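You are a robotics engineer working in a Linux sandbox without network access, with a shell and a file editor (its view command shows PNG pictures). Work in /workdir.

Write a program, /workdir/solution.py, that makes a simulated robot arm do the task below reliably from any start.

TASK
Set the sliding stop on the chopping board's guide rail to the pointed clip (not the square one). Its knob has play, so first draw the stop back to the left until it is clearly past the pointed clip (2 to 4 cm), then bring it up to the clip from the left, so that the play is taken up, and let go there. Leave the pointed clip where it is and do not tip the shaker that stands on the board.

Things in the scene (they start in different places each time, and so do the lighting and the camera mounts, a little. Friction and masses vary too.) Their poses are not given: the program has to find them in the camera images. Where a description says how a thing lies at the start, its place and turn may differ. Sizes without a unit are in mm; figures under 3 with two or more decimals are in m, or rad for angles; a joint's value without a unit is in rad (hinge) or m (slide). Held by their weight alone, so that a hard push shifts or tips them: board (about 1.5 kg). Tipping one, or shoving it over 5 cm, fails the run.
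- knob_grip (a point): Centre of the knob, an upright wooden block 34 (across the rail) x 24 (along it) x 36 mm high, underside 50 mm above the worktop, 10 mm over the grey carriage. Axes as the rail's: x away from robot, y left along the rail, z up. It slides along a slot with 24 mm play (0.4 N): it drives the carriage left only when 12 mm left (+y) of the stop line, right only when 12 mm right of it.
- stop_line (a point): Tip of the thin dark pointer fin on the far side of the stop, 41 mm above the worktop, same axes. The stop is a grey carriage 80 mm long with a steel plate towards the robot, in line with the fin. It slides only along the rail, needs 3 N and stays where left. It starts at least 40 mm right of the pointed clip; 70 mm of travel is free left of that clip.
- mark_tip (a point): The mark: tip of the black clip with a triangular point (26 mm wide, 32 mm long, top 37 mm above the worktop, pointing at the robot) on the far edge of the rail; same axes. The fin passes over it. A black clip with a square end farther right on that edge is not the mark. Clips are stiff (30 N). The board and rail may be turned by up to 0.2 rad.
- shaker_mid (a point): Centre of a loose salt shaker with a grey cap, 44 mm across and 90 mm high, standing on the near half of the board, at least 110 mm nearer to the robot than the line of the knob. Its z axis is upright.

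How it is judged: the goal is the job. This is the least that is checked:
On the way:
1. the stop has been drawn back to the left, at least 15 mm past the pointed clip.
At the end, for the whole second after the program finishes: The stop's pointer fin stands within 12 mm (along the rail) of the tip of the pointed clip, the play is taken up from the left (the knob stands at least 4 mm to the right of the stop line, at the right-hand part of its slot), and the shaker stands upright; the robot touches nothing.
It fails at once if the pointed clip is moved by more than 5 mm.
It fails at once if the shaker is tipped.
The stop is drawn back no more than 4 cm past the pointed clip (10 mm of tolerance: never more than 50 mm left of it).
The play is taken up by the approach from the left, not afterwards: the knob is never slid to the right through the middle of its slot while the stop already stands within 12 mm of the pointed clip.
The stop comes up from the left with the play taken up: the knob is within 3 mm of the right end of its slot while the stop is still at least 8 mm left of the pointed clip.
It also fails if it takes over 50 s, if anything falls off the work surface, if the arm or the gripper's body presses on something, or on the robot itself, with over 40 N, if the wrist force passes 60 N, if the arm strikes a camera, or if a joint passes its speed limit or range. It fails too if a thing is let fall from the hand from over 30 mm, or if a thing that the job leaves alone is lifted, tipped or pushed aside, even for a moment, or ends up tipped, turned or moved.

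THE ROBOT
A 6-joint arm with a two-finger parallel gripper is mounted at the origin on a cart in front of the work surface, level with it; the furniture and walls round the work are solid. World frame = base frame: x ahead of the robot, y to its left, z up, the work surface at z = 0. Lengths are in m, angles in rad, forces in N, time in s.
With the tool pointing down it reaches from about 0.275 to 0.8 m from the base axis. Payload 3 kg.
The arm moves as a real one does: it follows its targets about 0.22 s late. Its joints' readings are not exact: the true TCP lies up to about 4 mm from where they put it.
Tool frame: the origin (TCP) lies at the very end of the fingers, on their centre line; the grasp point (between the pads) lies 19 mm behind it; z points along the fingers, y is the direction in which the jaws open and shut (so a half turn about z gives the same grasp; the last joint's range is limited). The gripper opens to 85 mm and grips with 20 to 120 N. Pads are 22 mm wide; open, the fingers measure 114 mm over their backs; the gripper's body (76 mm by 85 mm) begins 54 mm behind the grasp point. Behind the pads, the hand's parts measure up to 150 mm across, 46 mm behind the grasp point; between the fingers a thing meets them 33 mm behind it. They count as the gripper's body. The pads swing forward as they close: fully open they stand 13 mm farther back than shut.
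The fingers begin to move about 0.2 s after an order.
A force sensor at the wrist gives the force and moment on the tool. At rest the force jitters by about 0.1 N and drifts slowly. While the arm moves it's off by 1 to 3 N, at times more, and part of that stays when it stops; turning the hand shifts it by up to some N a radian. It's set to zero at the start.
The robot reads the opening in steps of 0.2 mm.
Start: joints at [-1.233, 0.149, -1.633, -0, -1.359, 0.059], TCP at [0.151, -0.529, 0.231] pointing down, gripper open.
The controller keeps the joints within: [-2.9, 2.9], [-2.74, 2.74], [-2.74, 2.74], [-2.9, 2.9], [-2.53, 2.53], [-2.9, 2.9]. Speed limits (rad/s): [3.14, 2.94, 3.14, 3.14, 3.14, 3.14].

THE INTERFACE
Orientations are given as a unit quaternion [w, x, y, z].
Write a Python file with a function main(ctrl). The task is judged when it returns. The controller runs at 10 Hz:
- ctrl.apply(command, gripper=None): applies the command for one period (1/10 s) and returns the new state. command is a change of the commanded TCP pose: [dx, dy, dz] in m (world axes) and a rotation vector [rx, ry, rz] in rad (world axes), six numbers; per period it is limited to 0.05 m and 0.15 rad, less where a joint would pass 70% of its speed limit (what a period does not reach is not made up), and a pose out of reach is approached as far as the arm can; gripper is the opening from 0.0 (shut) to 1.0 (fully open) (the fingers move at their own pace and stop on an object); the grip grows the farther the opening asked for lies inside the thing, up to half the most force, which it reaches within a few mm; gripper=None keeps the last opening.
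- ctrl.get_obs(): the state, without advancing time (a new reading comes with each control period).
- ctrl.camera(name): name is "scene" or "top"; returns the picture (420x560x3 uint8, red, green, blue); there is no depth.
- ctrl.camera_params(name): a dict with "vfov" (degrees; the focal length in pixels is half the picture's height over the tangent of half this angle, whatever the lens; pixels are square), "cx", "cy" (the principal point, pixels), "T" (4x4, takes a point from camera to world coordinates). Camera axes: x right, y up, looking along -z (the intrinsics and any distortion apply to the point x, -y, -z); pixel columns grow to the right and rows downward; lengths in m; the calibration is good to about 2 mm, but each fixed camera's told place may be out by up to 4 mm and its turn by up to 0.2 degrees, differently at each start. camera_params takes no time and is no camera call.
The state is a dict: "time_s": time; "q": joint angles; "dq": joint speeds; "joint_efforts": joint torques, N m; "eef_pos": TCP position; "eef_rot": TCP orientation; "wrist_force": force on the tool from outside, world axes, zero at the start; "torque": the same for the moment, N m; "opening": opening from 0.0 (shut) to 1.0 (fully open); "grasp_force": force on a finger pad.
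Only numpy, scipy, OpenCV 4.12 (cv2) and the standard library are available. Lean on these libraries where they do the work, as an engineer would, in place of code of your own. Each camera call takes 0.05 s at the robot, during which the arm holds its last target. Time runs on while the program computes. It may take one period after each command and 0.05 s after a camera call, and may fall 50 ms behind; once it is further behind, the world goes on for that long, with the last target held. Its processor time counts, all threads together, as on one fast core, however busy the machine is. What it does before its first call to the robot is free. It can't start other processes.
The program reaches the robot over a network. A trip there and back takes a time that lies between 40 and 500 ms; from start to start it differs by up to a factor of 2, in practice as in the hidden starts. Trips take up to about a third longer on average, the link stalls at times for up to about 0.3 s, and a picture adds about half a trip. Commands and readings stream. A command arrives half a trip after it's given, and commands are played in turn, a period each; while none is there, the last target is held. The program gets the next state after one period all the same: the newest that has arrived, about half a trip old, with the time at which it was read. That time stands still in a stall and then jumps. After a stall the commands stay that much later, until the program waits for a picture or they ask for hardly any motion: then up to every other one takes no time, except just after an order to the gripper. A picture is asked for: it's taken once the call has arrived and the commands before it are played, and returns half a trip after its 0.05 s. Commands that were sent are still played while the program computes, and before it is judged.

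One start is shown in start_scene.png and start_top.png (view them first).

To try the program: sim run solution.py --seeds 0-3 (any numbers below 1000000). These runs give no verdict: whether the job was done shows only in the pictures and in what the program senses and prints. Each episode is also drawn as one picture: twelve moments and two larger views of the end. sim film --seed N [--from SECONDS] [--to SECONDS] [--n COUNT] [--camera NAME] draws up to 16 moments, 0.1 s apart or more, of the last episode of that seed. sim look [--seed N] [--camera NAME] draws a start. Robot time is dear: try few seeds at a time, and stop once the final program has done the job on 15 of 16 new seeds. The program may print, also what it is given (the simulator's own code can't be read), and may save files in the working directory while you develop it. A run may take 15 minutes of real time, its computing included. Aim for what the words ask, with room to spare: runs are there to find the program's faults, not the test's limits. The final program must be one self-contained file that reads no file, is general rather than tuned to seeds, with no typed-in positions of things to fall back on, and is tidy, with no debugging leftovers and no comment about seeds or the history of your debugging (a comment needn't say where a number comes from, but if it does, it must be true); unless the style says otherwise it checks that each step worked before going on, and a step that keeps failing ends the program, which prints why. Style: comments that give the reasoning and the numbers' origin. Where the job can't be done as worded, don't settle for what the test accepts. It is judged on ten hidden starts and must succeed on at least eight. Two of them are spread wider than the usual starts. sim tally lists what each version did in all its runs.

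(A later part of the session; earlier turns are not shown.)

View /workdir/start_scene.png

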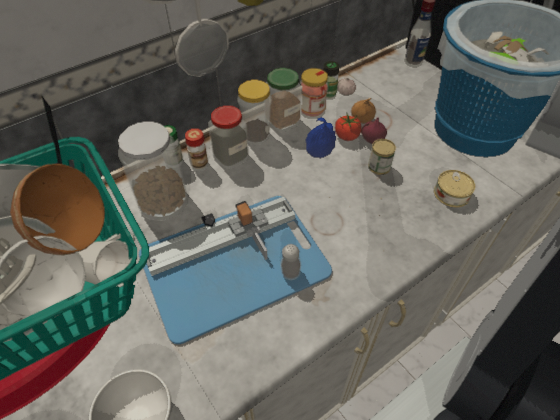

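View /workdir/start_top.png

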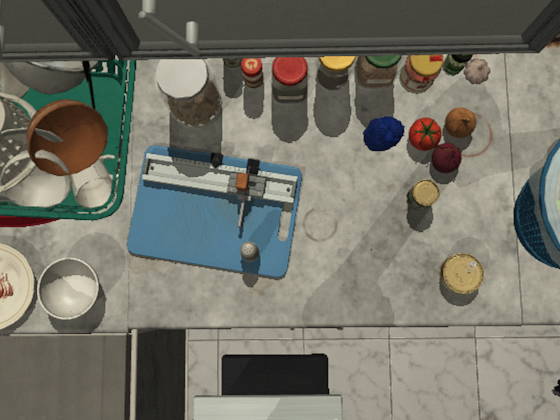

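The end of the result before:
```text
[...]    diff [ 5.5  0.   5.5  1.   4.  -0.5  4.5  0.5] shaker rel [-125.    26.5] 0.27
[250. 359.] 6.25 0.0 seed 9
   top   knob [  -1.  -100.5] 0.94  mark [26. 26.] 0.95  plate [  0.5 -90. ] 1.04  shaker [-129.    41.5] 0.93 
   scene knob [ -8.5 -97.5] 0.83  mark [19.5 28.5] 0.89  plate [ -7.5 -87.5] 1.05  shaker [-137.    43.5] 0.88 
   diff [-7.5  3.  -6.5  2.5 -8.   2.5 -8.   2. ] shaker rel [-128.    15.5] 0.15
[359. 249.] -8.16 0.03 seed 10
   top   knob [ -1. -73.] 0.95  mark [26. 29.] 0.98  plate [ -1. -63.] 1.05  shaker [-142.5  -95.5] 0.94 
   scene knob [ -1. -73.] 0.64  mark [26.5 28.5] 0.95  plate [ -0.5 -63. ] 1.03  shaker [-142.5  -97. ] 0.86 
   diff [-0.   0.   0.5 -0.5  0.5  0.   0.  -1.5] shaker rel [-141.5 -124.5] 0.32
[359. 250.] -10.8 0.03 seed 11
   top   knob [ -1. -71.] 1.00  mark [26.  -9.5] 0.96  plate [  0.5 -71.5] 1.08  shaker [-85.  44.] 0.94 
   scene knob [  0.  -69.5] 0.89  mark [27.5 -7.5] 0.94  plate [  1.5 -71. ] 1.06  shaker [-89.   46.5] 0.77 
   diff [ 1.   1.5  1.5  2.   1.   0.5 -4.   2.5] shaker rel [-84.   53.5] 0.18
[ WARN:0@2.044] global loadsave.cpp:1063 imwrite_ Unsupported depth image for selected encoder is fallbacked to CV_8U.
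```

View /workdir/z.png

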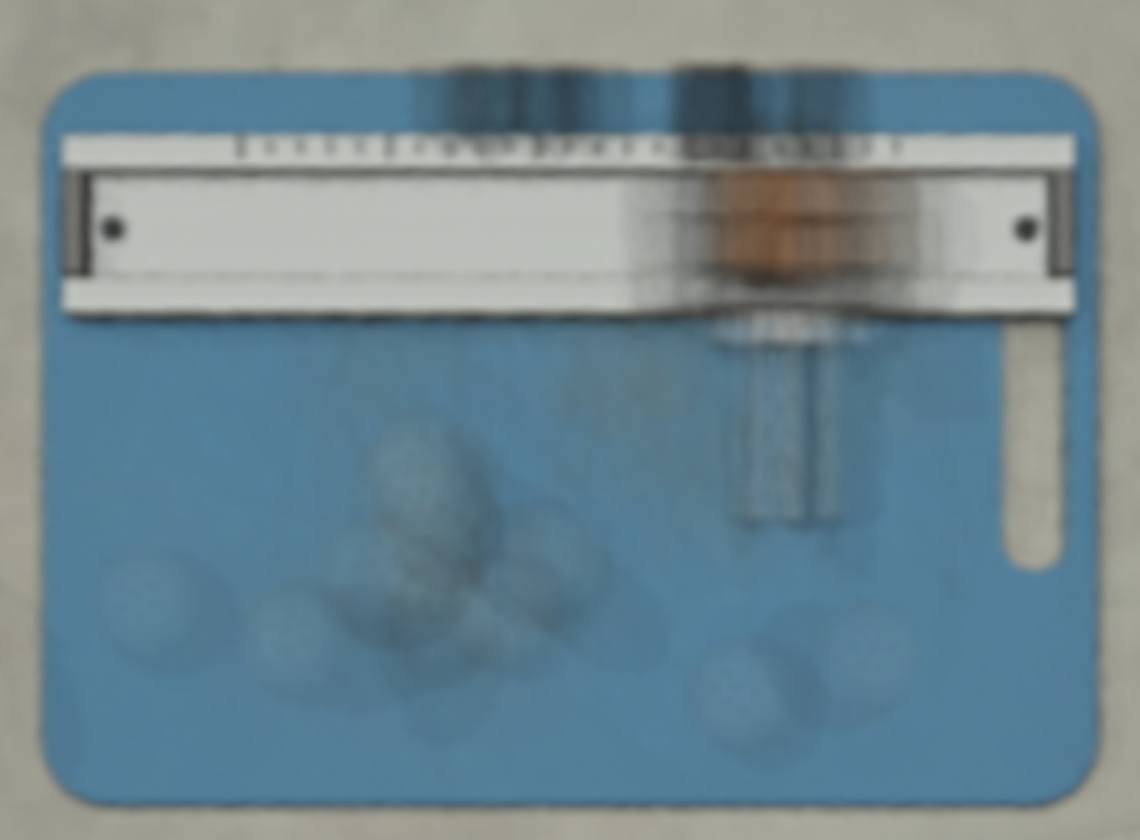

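```bash
cd /workdir; cp vis.py try1.py; cat >> try1.py <<'E'

import pickle
class Arm:
    def __init__(self, ctrl):
        self.ctrl = ctrl
        self.state = ctrl.get_obs()
        self.pos = np.array(self.state["eef_pos"])
        self.rot = Rotation.from_quat(np.roll(self.state["eef_rot"], -1))
        self.log=[]
    def step(self, shift=np.zeros(3), turn=np.zeros(3), jaws=None):
        self.state = self.ctrl.apply(np.concatenate([shift, turn]), None if jaws is None else jaws / 0.085)
        self.pos = self.pos + shift
        self.rot = Rotation.from_rotvec(turn) * self.rot
        s=self.state
        self.log.append([s['time_s'],*self.pos,*s['eef_pos'],*s['wrist_force'],s['opening']*85,s['grasp_force'],abs(s['dq']).max()])
    def move(self, goal, speed, yaw=None):
        shift = goal - self.pos
        turn = np.zeros(3) if yaw is None else (Rotation.from_euler("xz", [np.pi, yaw]) * self.rot.inv()).as_rotvec()
        n = int(np.ceil(max(np.linalg.norm(shift) / speed, np.linalg.norm(turn) / 0.6) * 10)) + 3
        for share in np.diff(1 - np.cos(np.linspace(0, np.pi, n + 1))) / 2:
            self.step(shift * share, turn * share)
    def wait(self,n,jaws=None):
        for _ in range(n): self.step(jaws=jaws)

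def main(ctrl):
    top=Picture(ctrl,'top');sc=Picture(ctrl,'scene');f=find_board(top)
    k=top.find(f,KNOB,wood,(0,0),(.015,.17))[0]
    m=top.find(f,POINTED_CLIP,black,(k[0]+.027,k[1]+.11),(.005,.085))[0]
    m2=sc.find(f,POINTED_CLIP,black,m,(.015,.015))[0]
    sh=top.find(f,SHAKER,not_board,(-.12,0),(.05,.155))[0]
    d=(m2-m)/2; k=k+d; mv=m[1]+d[1]
    arm=Arm(ctrl); pics=[]
    def look(tag,v):
        arm.wait(8);p=Picture(ctrl,'scene');pics.append(p.rgb.astype(np.uint8))
        pl=p.find(f,PLATE,not_board,(k[0]+d[0],v),(0,.02),band=(-.08,-.05))
        print(tag,arm.state['time_s'],(pl[0][1]-m2[1])*1e3,pl[1],'shaker',p.find(f,SHAKER,not_board,sh+2*d,(.02,.03)))
    arm.step(jaws=.055)
    arm.move(f.world([*k,.2]),.25,f.yaw); arm.wait(8)
    arm.move(f.world([*k,.057]),.08); look('open',k[1])
    arm.wait(10,.022); look('shut',k[1])
    arm.move(f.world([k[0],mv+.042,.057]),.035); look('back',mv+.03)
    arm.move(f.world([k[0],mv-.012,.057]),.03); look('set',mv)
    arm.wait(10,.055)
    arm.move(f.world([k[0],mv-.012,.18]),.1); look('up',mv)
    pickle.dump((np.array(arm.log),pics,f.yaw),open('/workdir/data/log_%d.pkl'%round(f.yaw*100),'wb'))
E
sim run try1.py --seeds 2-3; ls data
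```

```text
seed 2: ran (22.36 s)
  peaks (forces smoothed over 0.04 s; joint_speed as a share of its limit): {'wrist_N': 57.36, 'joint_speed': 0.21}
  printed:
    [360. 250.] -9.38 -0.0 open 6.6083 -107.25 1.059834599494934 shaker (array([-0.143,  0.091]), 0.8831719160079956)
    shut 8.525 -107.25 1.0598777532577515 shaker (array([-0.143,  0.091]), 0.8816065788269043)
    back 14.2417 29.25 1.0561000108718872 shaker (array([-0.141,  0.089]), 0.8535935878753662)
    set 17.2583 6.250000000000002 1.0575047731399536 shaker (array([-0.143,  0.091]), 0.8817136883735657)
    up 20.85 6.250000000000002 1.0586438179016113 shaker (array([-0.143,  0.091]), 0.8819695711135864)
seed 3: ran (22.29 s, 0.12 s of it while the program computed)
  peaks (forces smoothed over 0.04 s; joint_speed as a share of its limit): {'wrist_N': 52.17, 'joint_speed': 0.23}
  printed:
    [249. 359.] 2.02 -0.03 open 7.125 -103.00000000000001 1.0561637878417969 shaker (array([-0.0945,  0.0475]), 0.8897498250007629)
    shut 9.05 -103.00000000000001 1.0562645196914673 shaker (array([-0.0945,  0.047 ]), 0.89009028673172)
    back 14.3083 20.99999999999999 0.4941578507423401 shaker (array([-0.091,  0.084]), 0.7262240052223206)
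    set 17.3417 1.5000000000000013 0.6388323903083801 shaker (array([-0.091,  0.084]), 0.7256399989128113)
    up 20.8583 1.0000000000000009 0.6496018767356873 shaker (array([-0.091,  0.084]), 0.7203117609024048)
seed 2 drawn, picture: /workdir/pics/film_14_2.png
seed 3 drawn, picture: /workdir/pics/film_14_3.png
2 run
log_-16.pkl
log_3.pkl
s0.pkl
s1.pkl
s10.pkl
s11.pkl
s2.pkl
s3.pkl
s4.pkl
s5.pkl
s6.pkl
s7.pkl
s8.pkl
s9.pkl
```

```bash
cd /workdir; python3 -c "
import pickle,numpy as np,cv2
np.set_printoptions(precision=1,suppress=True,linewidth=200,threshold=100000)
L,p,y=pickle.load(open('data/log_-16.pkl','rb'))
R=np.array([[np.cos(y),-np.sin(y),0],[np.sin(y),np.cos(y),0],[0,0,1]])
print(np.c_[L[:,0],L[:,1:4]@R*1e3,(L[:,4:7]-L[:,1:4])@R*1e3,L[:,7:10]@R,L[:,10:12],L[:,12]*100][24:])
p2=pickle.load(open('data/log_3.pkl','rb'))[1]
cv2.imwrite('z.png',cv2.resize(cv2.vconcat([cv2.hconcat([a[130:330,170:370] for a in q[1:]]) for q in (p,p2)]),None,fx=2.4,fy=2.4,interpolation=cv2.INTER_CUBIC)[...,::-1])
"
```

View /workdir/z.png

View /workdir/pics/film_14_3.png

```text
[[  2.7 570.1 -71.3 200.4 -24.  -26.7   4.3  -0.3   1.1  -0.8  55.    0.   26.3]
 [  2.8 573.8 -66.6 200.1 -16.7 -19.5   3.5  -0.8  -0.1  -1.3  55.    0.   21.9]
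 [  2.9 575.  -65.  200.  -10.2 -12.7   2.3  -0.8   1.1  -0.5  55.    0.   16.6]
 [  3.  575.  -65.  200.   -4.5  -6.4   1.1   0.5  -0.    0.2  55.    0.   10.2]
 [  3.1 575.  -65.  200.   -1.2  -2.7   0.5   0.2   0.4  -0.1  55.    0.    4.7]
 [  3.2 575.  -65.  200.   -0.2  -1.3   0.5   0.   -0.3  -0.   55.    0.    2.8]
 [  3.3 575.  -65.  200.   -0.1  -0.8   0.6   0.2  -0.3   0.1  55.    0.    1. ]
 [  3.4 575.  -65.  200.    0.1  -0.6   0.6   0.2   0.1   0.1  55.    0.    0.5]
 [  3.5 575.  -65.  200.    0.1  -0.5   0.6   0.1  -0.1   0.2  55.    0.    0.4]
 [  3.6 575.  -65.  200.    0.1  -0.4   0.6   0.1  -0.2   0.3  55.    0.    0.1]
 [  3.7 575.  -65.  200.    0.1  -0.3   0.6   0.1  -0.    0.2  55.    0.    0.1]
 [  3.8 575.  -65.  199.2   0.1  -0.3   1.4   0.1   0.    0.2  55.    0.    0.2]
 [  3.9 575.  -65.  196.8   0.1  -0.3   3.7   0.1  -0.    0.3  55.    0.    0.3]
 [  4.  575.  -65.  192.9   0.1  -0.2   7.3   0.4   0.2   0.2  55.    0.    0.9]
 [  4.1 575.  -65.  187.6  -0.   -0.2  11.9   0.1  -0.    0.3  55.    0.    1.9]
 [  4.2 575.  -65.  180.9   1.8  -0.3  17.   -0.1   0.4   0.8  55.    0.   11.5]
 [  4.3 575.  -65.  173.1   2.   -0.3  19.6   0.4   0.1   0.3  55.    0.   10.9]
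 [  4.4 575.  -65.  164.3   0.9  -0.3  21.   -0.8  -0.1  -0.   55.    0.   13.3]
 [  4.5 575.  -65.  154.6   0.5  -0.3  22.6  -1.2   0.4   1.   55.    0.   15.2]
 [  4.6 575.  -65.  144.4   0.4  -0.3  24.3   0.4  -0.8   0.8  55.    0.   17. ]
 [  4.7 575.  -65.  133.8   0.3  -0.2  25.6   0.3  -0.7   1.   55.    0.   18.5]
 [  4.8 575.  -65.  123.2   0.3  -0.2  26.4   0.6   1.   -0.3  55.    0.   19.4]
 [  4.9 575.  -65.  112.6   0.2  -0.2  27.5  -0.   -0.2   0.   55.    0.   20. ]
 [  5.  575.  -65.  102.4   0.2  -0.3  26.3   0.1  -0.6  -1.   55.    0.   20.1]
 [  5.1 575.  -65.   92.7   0.2  -0.3  25.4   0.4  -0.9  -1.   55.    0.   19.8]
 [  5.2 575.  -65.   83.9   0.2  -0.2  24.    0.1  -0.5  -1.   55.    0.   18.8]
 [  5.3 575.  -65.   76.1   0.2  -0.2  22.   -0.3   0.5  -1.3  55.    0.   17.8]
 [  5.4 575.  -65.   69.4   0.2  -0.2  19.7  -1.    0.9  -0.1  55.    0.   16.3]
 [  5.5 575.  -65.   64.1   0.1  -0.2  16.8  -1.3  -0.1  -0.1  55.    0.   14.5]
 [  5.6 575.  -65.   60.2   0.1  -0.2  13.6  -0.4   0.5   0.2  55.    0.   12.3]
 [  5.7 575.  -65.   57.8   0.1  -0.2  10.1   0.8  -0.    0.2  55.    0.    9.7]
 [  5.8 575.  -65.   57.    0.1  -0.2   6.5   0.1   0.2  -0.5  55.    0.    7.1]
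 [  5.9 575.  -65.   57.    0.   -0.2   3.4   0.1  -0.3   0.2  55.    0.    4.3]
 [  6.  575.  -65.   57.    0.1  -0.2   1.8  -0.2   0.1  -0.1  55.    0.    2.1]
 [  6.1 575.  -65.   57.    0.1  -0.2   1.2  -0.1   0.3  -0.   55.    0.    0.7]
 [  6.2 575.  -65.   57.    0.2  -0.2   0.9   0.    0.2   0.1  55.    0.    0.4]
 [  6.3 575.  -65.   57.    0.2  -0.2   0.8   0.    0.2  -0.   55.    0.    0.1]
 [  6.4 575.  -65.   57.    0.2  -0.2   0.7   0.1  -0.   -0.1  55.    0.    0.1]
 [  6.5 575.  -65.   57.    0.1  -0.2   0.7   0.   -0.   -0.1  55.    0.    0.3]
 [  6.6 575.  -65.   57.    0.1  -0.3   0.6   0.1   0.   -0.1  55.    0.    0.2]
 [  6.8 575.  -65.   57.    0.1  -0.2   0.6   0.    0.    0.1  55.    0.    0.3]
 [  6.9 575.  -65.   57.    0.1  -0.2   0.6   0.1   0.2   0.1  55.    0.    0.2]
 [  7.  575.  -65.   57.    0.1  -0.2   0.6   0.1   0.    0.   49.2   0.    0.1]
 [  7.1 575.  -65.   57.    0.1  -0.2   0.6   0.1   0.   -0.   34.4   0.    0.2]
 [  7.2 575.  -65.   57.    0.1  -0.2   0.6  -1.8   0.3  10.2  23.1  52.    0.3]
 [  7.3 575.  -65.   57.    0.2  -0.3   0.7  -2.2   0.1   9.2  23.1  52.    0.2]
 [  7.4 575.  -65.   57.    0.1  -0.2   0.7  -1.9   0.2   9.1  23.1  52.    0.2]
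 [  7.5 575.  -65.   57.    0.2  -0.2   0.7  -1.9   0.2   9.3  23.1  52.    0.2]
 [  7.6 575.  -65.   57.    0.1  -0.2   0.7  -2.1   0.3   9.1  23.1  52.    0.2]
 [  7.7 575.  -65.   57.    0.1  -0.3   0.7  -2.    0.2   9.2  23.1  52.    0.1]
 [  7.8 575.  -65.   57.    0.1  -0.3   0.7  -2.1   0.3   9.1  23.1  52.    0.2]
 [  7.9 575.  -65.   57.    0.1  -0.3   0.7  -2.    0.2   9.1  23.1  52.    0.2]
 [  8.  575.  -65.   57.    0.1  -0.2   0.7  -2.    0.2   9.2  23.1  52.    0.2]
 [  8.1 575.  -65.   57.    0.2  -0.3   0.7  -1.9   0.3   9.2  23.1  52.    0.2]
 [  8.2 575.  -65.   57.    0.1  -0.3   0.7  -2.1   0.1   9.1  23.1  52.    0.1]
 [  8.3 575.  -65.   57.    0.1  -0.3   0.7  -2.    0.3   9.2  23.1  52.    0.2]
 [  8.4 575.  -65.   57.    0.2  -0.3   0.7  -1.9   0.2   9.3  23.1  52.    0.2]
 [  8.5 575.  -65.   57.    0.1  -0.2   0.7  -1.9   0.2   9.1  23.1  52.    0.2]
 [  8.7 575.  -64.8  57.    0.2  -0.4   0.7  -2.    0.2   9.   23.1  52.    0.1]
 [  8.8 575.  -64.3  57.    0.1  -0.9   0.7  -2.    0.2   9.3  23.1  52.    0.2]
 [  8.9 575.  -63.5  57.    0.1  -1.7   0.7  -2.    0.2   9.2  23.1  52.    0.2]
 [  9.  575.  -62.4  57.    0.2  -2.7   0.7  -2.5  -0.4   9.4  23.1  52.    1.4]
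 [  9.1 575.  -60.9  57.    0.2  -3.4   0.7  -4.3  -0.7  10.2  23.1  52.    1.4]
 [  9.2 575.  -59.1  57.    0.3  -4.2   0.7  -6.8  -0.3  11.2  23.1  52.2   1.9]
 [  9.3 575.  -57.   57.    0.3  -5.    0.6  -5.9  -0.3  15.8  23.1  52.5   2.6]
 [  9.4 575.  -54.6  57.    0.4  -5.9   0.6  -7.9   0.   19.9  23.1  53.1   3.1]
 [  9.5 575.  -51.9  57.    0.4  -6.8   0.5 -10.6  -0.8  25.3  23.1  53.9   3.6]
 [  9.6 575.  -48.9  57.    0.5  -7.4   0.5 -13.3  -1.   32.4  23.1  54.8   4.1]
 [  9.7 575.  -45.7  57.    0.5  -8.1   0.4 -16.5  -0.6  39.   23.1  55.8   4.6]
 [  9.8 575.  -42.2  57.    0.6  -8.9   0.3 -20.1  -0.6  46.4  23.1  56.8   5.1]
 [  9.9 575.  -38.4  57.    0.6  -9.5   0.3 -20.3  -1.1  49.6  23.1  57.3   5.7]
 [ 10.  575.  -34.5  57.    0.6 -10.4   0.2 -21.5  -2.9  54.7  23.1  58.    5.8]
 [ 10.1 575.  -30.3  57.    0.5 -11.1   0.3 -18.6  -3.2  49.   23.1  57.6   6.4]
 [ 10.2 575.  -26.   57.    0.5 -11.9   0.3 -18.5  -3.8  48.8  23.1  57.5   7. ]
 [ 10.3 575.  -21.5  57.    0.5 -12.4   0.3 -17.7  -3.4  48.2  23.1  57.5   7.2]
 [ 10.4 575.  -16.9  57.    0.4 -12.4   0.3 -17.8  -3.3  48.3  23.1  57.4   7.6]
 [ 10.5 575.  -12.1  57.    0.4 -12.8   0.3 -17.6  -3.1  47.9  23.1  57.4   7.8]
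 [ 10.6 575.   -7.2  57.    0.4 -13.1   0.3 -17.1  -3.   47.5  23.1  57.4   8.1]
 [ 10.7 575.   -2.2  57.    0.4 -13.3   0.3 -17.3  -3.1  48.1  23.1  57.4   8.4]
 [ 10.8 575.    2.8  57.    0.3 -13.5   0.3 -17.9  -3.9  48.3  23.1  57.4   8.5]
 [ 10.9 575.    7.9  57.    0.3 -13.7   0.3 -18.1  -3.6  48.8  23.1  57.4   8.6]
 [ 11.  575.   13.   57.    0.3 -13.8   0.3 -18.4  -3.2  49.1  23.1  57.4   8.7]
 [ 11.1 575.   18.1  57.    0.2 -13.8   0.3 -19.   -3.   48.7  23.1  57.5   8.9]
 [ 11.2 575.   23.2  57.    0.2 -13.8   0.3 -18.1  -3.6  49.1  23.1  57.4   8.8]
 [ 11.3 575.   28.2  57.    0.2 -13.7   0.3 -16.7  -3.3  47.7  23.1  57.4   9. ]
 [ 11.4 575.   33.2  57.    0.1 -13.6   0.3 -13.6  -3.3  47.   23.1  57.3   8.7]
 [ 11.5 575.   38.1  57.   -0.1 -13.4   0.3 -10.1  -3.7  45.3  23.1  57.1   8.8]
 [ 11.6 575.   42.8  57.   -0.2 -13.2   0.3  -6.1  -3.2  42.7  23.1  56.8   8.6]
 [ 11.7 575.   47.5  57.   -0.3 -13.    0.3  -4.5  -2.7  42.9  23.1  56.6   8.6]
 [ 11.8 575.   52.   57.   -0.3 -12.7   0.3  -2.1  -3.7  41.6  23.1  56.5   8.3]
 [ 11.9 575.   56.3  57.   -0.4 -12.3   0.4  -0.2  -3.4  41.2  23.1  56.3   8. ]
 [ 12.  575.   60.5  57.   -0.5 -11.9   0.4   0.3  -3.1  34.7  23.1  55.6   7.7]
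 [ 12.1 575.   64.4  57.   -0.6 -11.5   0.5   2.5  -2.9  26.1  23.1  54.5   7.5]
 [ 12.2 575.   68.1  57.   -0.6 -11.    0.5   5.1  -3.4  19.5  23.1  53.6   7.3]
 [ 12.3 575.   71.6  57.   -0.7 -10.5   0.5   4.7  -3.2  21.9  23.1  53.4   6.9]
 [ 12.4 575.   74.9  57.   -0.6  -9.8   0.5   1.7  -3.2  24.3  23.1  53.7   6.2]
 [ 12.5 575.   77.8  57.   -0.6  -9.2   0.5   0.   -3.4  24.8  23.1  53.9   5.9]
 [ 12.6 575.   80.5  57.   -0.6  -8.5   0.5  -1.6  -3.4  26.8  23.1  54.    5.5]
 [ 12.7 575.   82.9  57.   -0.5  -7.7   0.5  -2.3  -3.   27.7  23.1  54.2   5.2]
 [ 12.8 575.   85.   57.   -0.5  -7.    0.5  -3.8  -2.4  28.6  23.1  54.4   4.7]
 [ 12.9 575.   86.8  57.   -0.5  -6.4   0.5  -4.9  -3.3  29.3  23.1  54.5   4.1]
 [ 13.  575.   88.3  57.   -0.5  -5.4   0.5  -6.   -3.   30.2  23.1  54.6   3.6]
 [ 13.1 575.   89.5  57.   -0.5  -4.7   0.5  -6.8  -3.   31.   23.1  54.8   3.2]
 [ 13.2 575.   90.3  57.   -0.5  -3.7   0.5  -5.4  -3.   29.1  23.1  54.7   2.5]
 [ 13.3 575.   90.8  57.   -0.5  -2.9   0.5  -6.5  -3.1  30.5  23.1  54.8   2.1]
 [ 13.4 575.   91.   57.   -0.5  -2.    0.5  -7.   -3.1  30.9  23.1  54.8   1.3]
 [ 13.5 575.   91.   57.   -0.5  -1.4   0.5  -6.3  -2.9  30.6  23.1  54.8   1.1]
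 [ 13.6 575.   91.   57.   -0.5  -1.    0.5  -5.7  -3.1  30.3  23.1  54.8   0.6]
 [ 13.7 575.   91.   57.   -0.5  -0.8   0.5  -6.   -3.1  30.1  23.1  54.8   0.2]
 [ 13.8 575.   91.   57.   -0.5  -0.8   0.5  -5.9  -3.   30.3  23.1  54.8   0.2]
 [ 13.9 575.   91.   57.   -0.5  -0.7   0.5  -5.8  -3.   30.1  23.1  54.8   0.2]
 [ 14.  575.   91.   57.   -0.5  -0.7   0.5  -5.9  -2.9  30.1  23.1  54.8   0.2]
 [ 14.1 575.   91.   57.   -0.5  -0.7   0.5  -5.8  -3.   30.1  23.1  54.8   0.2]
 [ 14.2 575.   91.   57.   -0.5  -0.7   0.5  -5.9  -2.9  30.1  23.1  54.8   0.2]
 [ 14.5 575.   90.7  57.   -0.5  -0.4   0.5  -5.9  -2.9  30.2  23.1  54.8   0.2]
 [ 14.6 575.   89.8  57.   -0.5   0.5   0.5  -5.8  -3.1  30.1  23.1  54.8   0.1]
 [ 14.7 575.   88.3  57.   -0.5   2.    0.5  -5.8  -3.1  30.1  23.1  54.8   0.4]
 [ 14.8 575.   86.3  57.   -0.5   4.    0.5  -5.9  -3.1  30.1  23.1  54.8   0.2]
 [ 14.9 575.   83.8  57.   -0.5   6.5   0.4  -6.   -2.9  30.1  23.1  54.8   0.3]
 [ 15.  575.   80.8  57.   -0.5   9.5   0.5  -6.2  -3.   30.2  23.1  54.8   2.6]
 [ 15.1 575.   77.5  57.   -0.5  12.3   0.5  -8.1   0.5  31.4  23.1  54.9   3.5]
 [ 15.2 575.   73.9  57.   -0.4  14.    0.5 -10.2   0.9  32.2  23.1  55.    4.9]
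 [ 15.3 575.   70.   57.   -0.3  14.9   0.5 -13.7   0.8  33.6  23.1  55.3   5.6]
 [ 15.4 575.   66.   57.   -0.2  15.6   0.4 -16.4   1.2  35.7  23.1  55.5   6. ]
 [ 15.5 575.   62.   57.    0.1  16.    0.4 -16.    0.7  36.1  23.1  55.5   6.6]
 [ 15.6 575.   58.   57.    0.2  16.1   0.3 -20.6   0.6  51.8  23.1  57.7   6.6]
 [ 15.7 575.   54.1  57.    0.2  16.3   0.3 -18.7   0.8  48.8  23.1  57.4   6.9]
 [ 15.8 575.   50.5  57.    0.2  16.    0.3 -16.9   1.   47.6  23.1  57.1   6.8]
 [ 15.9 575.   47.2  57.    0.2  15.4   0.3 -15.6   3.5  46.7  23.1  57.1   6.4]
 [ 16.  575.   44.2  57.    0.2  14.7   0.3 -14.1   3.5  46.1  23.1  57.    6.2]
 [ 16.1 575.   41.7  57.    0.2  13.7   0.3 -14.2   3.6  45.3  23.1  56.9   5.8]
 [ 16.2 575.   39.7  57.    0.2  12.6   0.3 -14.1   3.2  44.4  23.1  56.9   5. ]
 [ 16.2 575.   38.2  57.    0.2  11.5   0.3 -13.2   3.   44.6  23.1  56.9   4.6]
 [ 16.4 575.   37.3  57.    0.2  10.1   0.3 -12.6   3.3  44.6  23.1  56.8   3.7]
 [ 16.5 575.   37.   57.    0.2   8.4   0.3 -12.8   3.1  43.7  23.1  56.8   2.6]
 [ 16.6 575.   37.   57.    0.2   7.3   0.4 -12.5   2.9  44.   23.1  56.8   1.4]
 [ 16.7 575.   37.   57.    0.2   6.6   0.3 -12.5   3.3  43.7  23.1  56.8   0.9]
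 [ 16.8 575.   37.   57.    0.2   6.3   0.3 -12.7   3.   43.8  23.1  56.8   0.3]
 [ 16.8 575.   37.   57.    0.2   6.2   0.3 -12.5   3.   43.7  23.1  56.8   0.2]
 [ 17.  575.   37.   57.    0.2   6.1   0.4 -12.6   3.1  43.8  23.1  56.8   0.3]
 [ 17.1 575.   37.   57.    0.2   6.1   0.3 -12.5   3.   43.7  23.1  56.8   0.2]
 [ 17.2 575.   37.   57.    0.2   6.1   0.3 -12.6   3.   43.8  23.1  56.8   0.1]
 [ 17.3 575.   37.   57.    0.2   6.1   0.3 -12.6   3.1  43.8  23.1  56.8   0.1]
 [ 17.6 575.   37.   57.    0.2   6.1   0.3 -12.6   3.1  43.7  23.1  56.8   0.1]
 [ 17.6 575.   37.   57.    0.2   6.1   0.3 -12.4   3.   43.7  23.1  56.8   0.1]
 [ 17.8 575.   37.   57.   -0.1   5.9  -0.8   0.2   0.3   1.4  30.2   0.    6.3]
 [ 17.9 575.   37.   57.   -1.3   5.2  -2.2  -0.3   0.5   0.5  45.    0.    1.8]
 [ 17.9 575.   37.   57.   -1.3   3.6  -2.3  -0.1   0.1   0.   55.    0.    3.1]
 [ 18.1 575.   37.   57.   -1.2   1.9  -2.3   0.3  -0.1   0.4  55.    0.    2.5]
 [ 18.1 575.   37.   57.   -1.1   0.8  -2.3   0.1   0.2  -0.5  55.    0.    1.8]
 [ 18.2 575.   37.   57.   -0.7   0.2  -1.5   0.4   0.5   0.3  55.    0.    2.2]
 [ 18.4 575.   37.   57.   -0.3  -0.1  -0.4   0.3   0.2   0.1  55.    0.    1.2]
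 [ 18.4 575.   37.   57.   -0.1  -0.2   0.   -0.1   0.4   0.1  55.    0.    0.6]
 [ 18.6 575.   37.   58.2  -0.   -0.2  -1.   -0.2   0.4  -0.2  55.    0.    0.2]
 [ 18.6 575.   37.   61.7   0.1  -0.2  -4.3  -0.1   0.3  -0.   55.    0.    0.6]
 [ 18.8 575.   37.   67.4   0.4  -0.2  -9.1   0.    0.4  -0.2  55.    0.    2.5]
 [ 18.9 575.   37.   75.   -0.2  -0.3 -14.6   0.6   0.6  -0.5  55.    0.    9.9]
 [ 18.9 575.   37.   84.3  -2.3  -0.5 -20.3   0.1   0.6  -0.5  55.    0.   11.5]
 [ 19.  575.   37.   95.   -2.6  -0.6 -30.1   0.    0.6  -0.7  55.    0.   12.4]
 [ 19.1 575.   37.  106.5  -1.6  -0.4 -26.6   0.4  -0.1   0.2  55.    0.   17.3]
 [ 19.2 575.   37.  118.5  -0.3  -0.3 -29.5  -0.   -0.6   0.4  55.    0.   12. ]
 [ 19.4 575.   37.  130.5  -0.1  -0.2 -34.3  -0.3  -0.2  -0.5  55.    0.   16.9]
 [ 19.4 575.   37.  142.   -0.4  -0.3 -36.6  -0.4   0.5  -0.9  55.    0.   20.3]
 [ 19.6 575.   37.  152.7   0.   -0.2 -35.9   0.5   0.3  -0.6  55.    0.   21.5]
 [ 19.6 575.   37.  162.    0.3  -0.2 -33.4   0.8  -0.2  -0.2  55.    0.   21.7]
 [ 19.8 575.   37.  169.6   0.4  -0.2 -29.7  -0.6   0.2   0.2  55.    0.   20.9]
 [ 19.8 575.   37.  175.3   0.4  -0.2 -25.7  -0.2  -0.9   0.1  55.    0.   19.2]
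 [ 19.9 575.   37.  178.8   0.4  -0.2 -19.8   0.    0.4  -0.4  55.    0.   16.8]
 [ 20.  575.   37.  180.    0.3  -0.2 -13.1  -0.2   0.2   0.3  55.    0.   13.3]
 [ 20.1 575.   37.  180.    0.3  -0.2  -6.6   0.3   0.1  -0.3  55.    0.    9.5]
 [ 20.2 575.   37.  180.    0.2  -0.2  -3.1   0.2   0.3  -0.2  55.    0.    5.8]
 [ 20.4 575.   37.  180.    0.1  -0.2  -0.9   0.1  -0.2  -0.1  55.    0.    2.6]
 [ 20.4 575.   37.  180.    0.   -0.3  -0.2  -0.    0.   -0.   55.    0.    1.2]
 [ 20.6 575.   37.  180.   -0.   -0.2   0.1   0.   -0.   -0.3  55.    0.    0.3]
 [ 20.6 575.   37.  180.   -0.   -0.2   0.2  -0.    0.1  -0.2  55.    0.    0.2]
 [ 20.7 575.   37.  180.    0.   -0.2   0.4  -0.    0.1  -0.1  55.    0.    0.3]
 [ 20.9 575.   37.  180.    0.   -0.2   0.5   0.   -0.   -0.2  55.    0.    0.2]]
```

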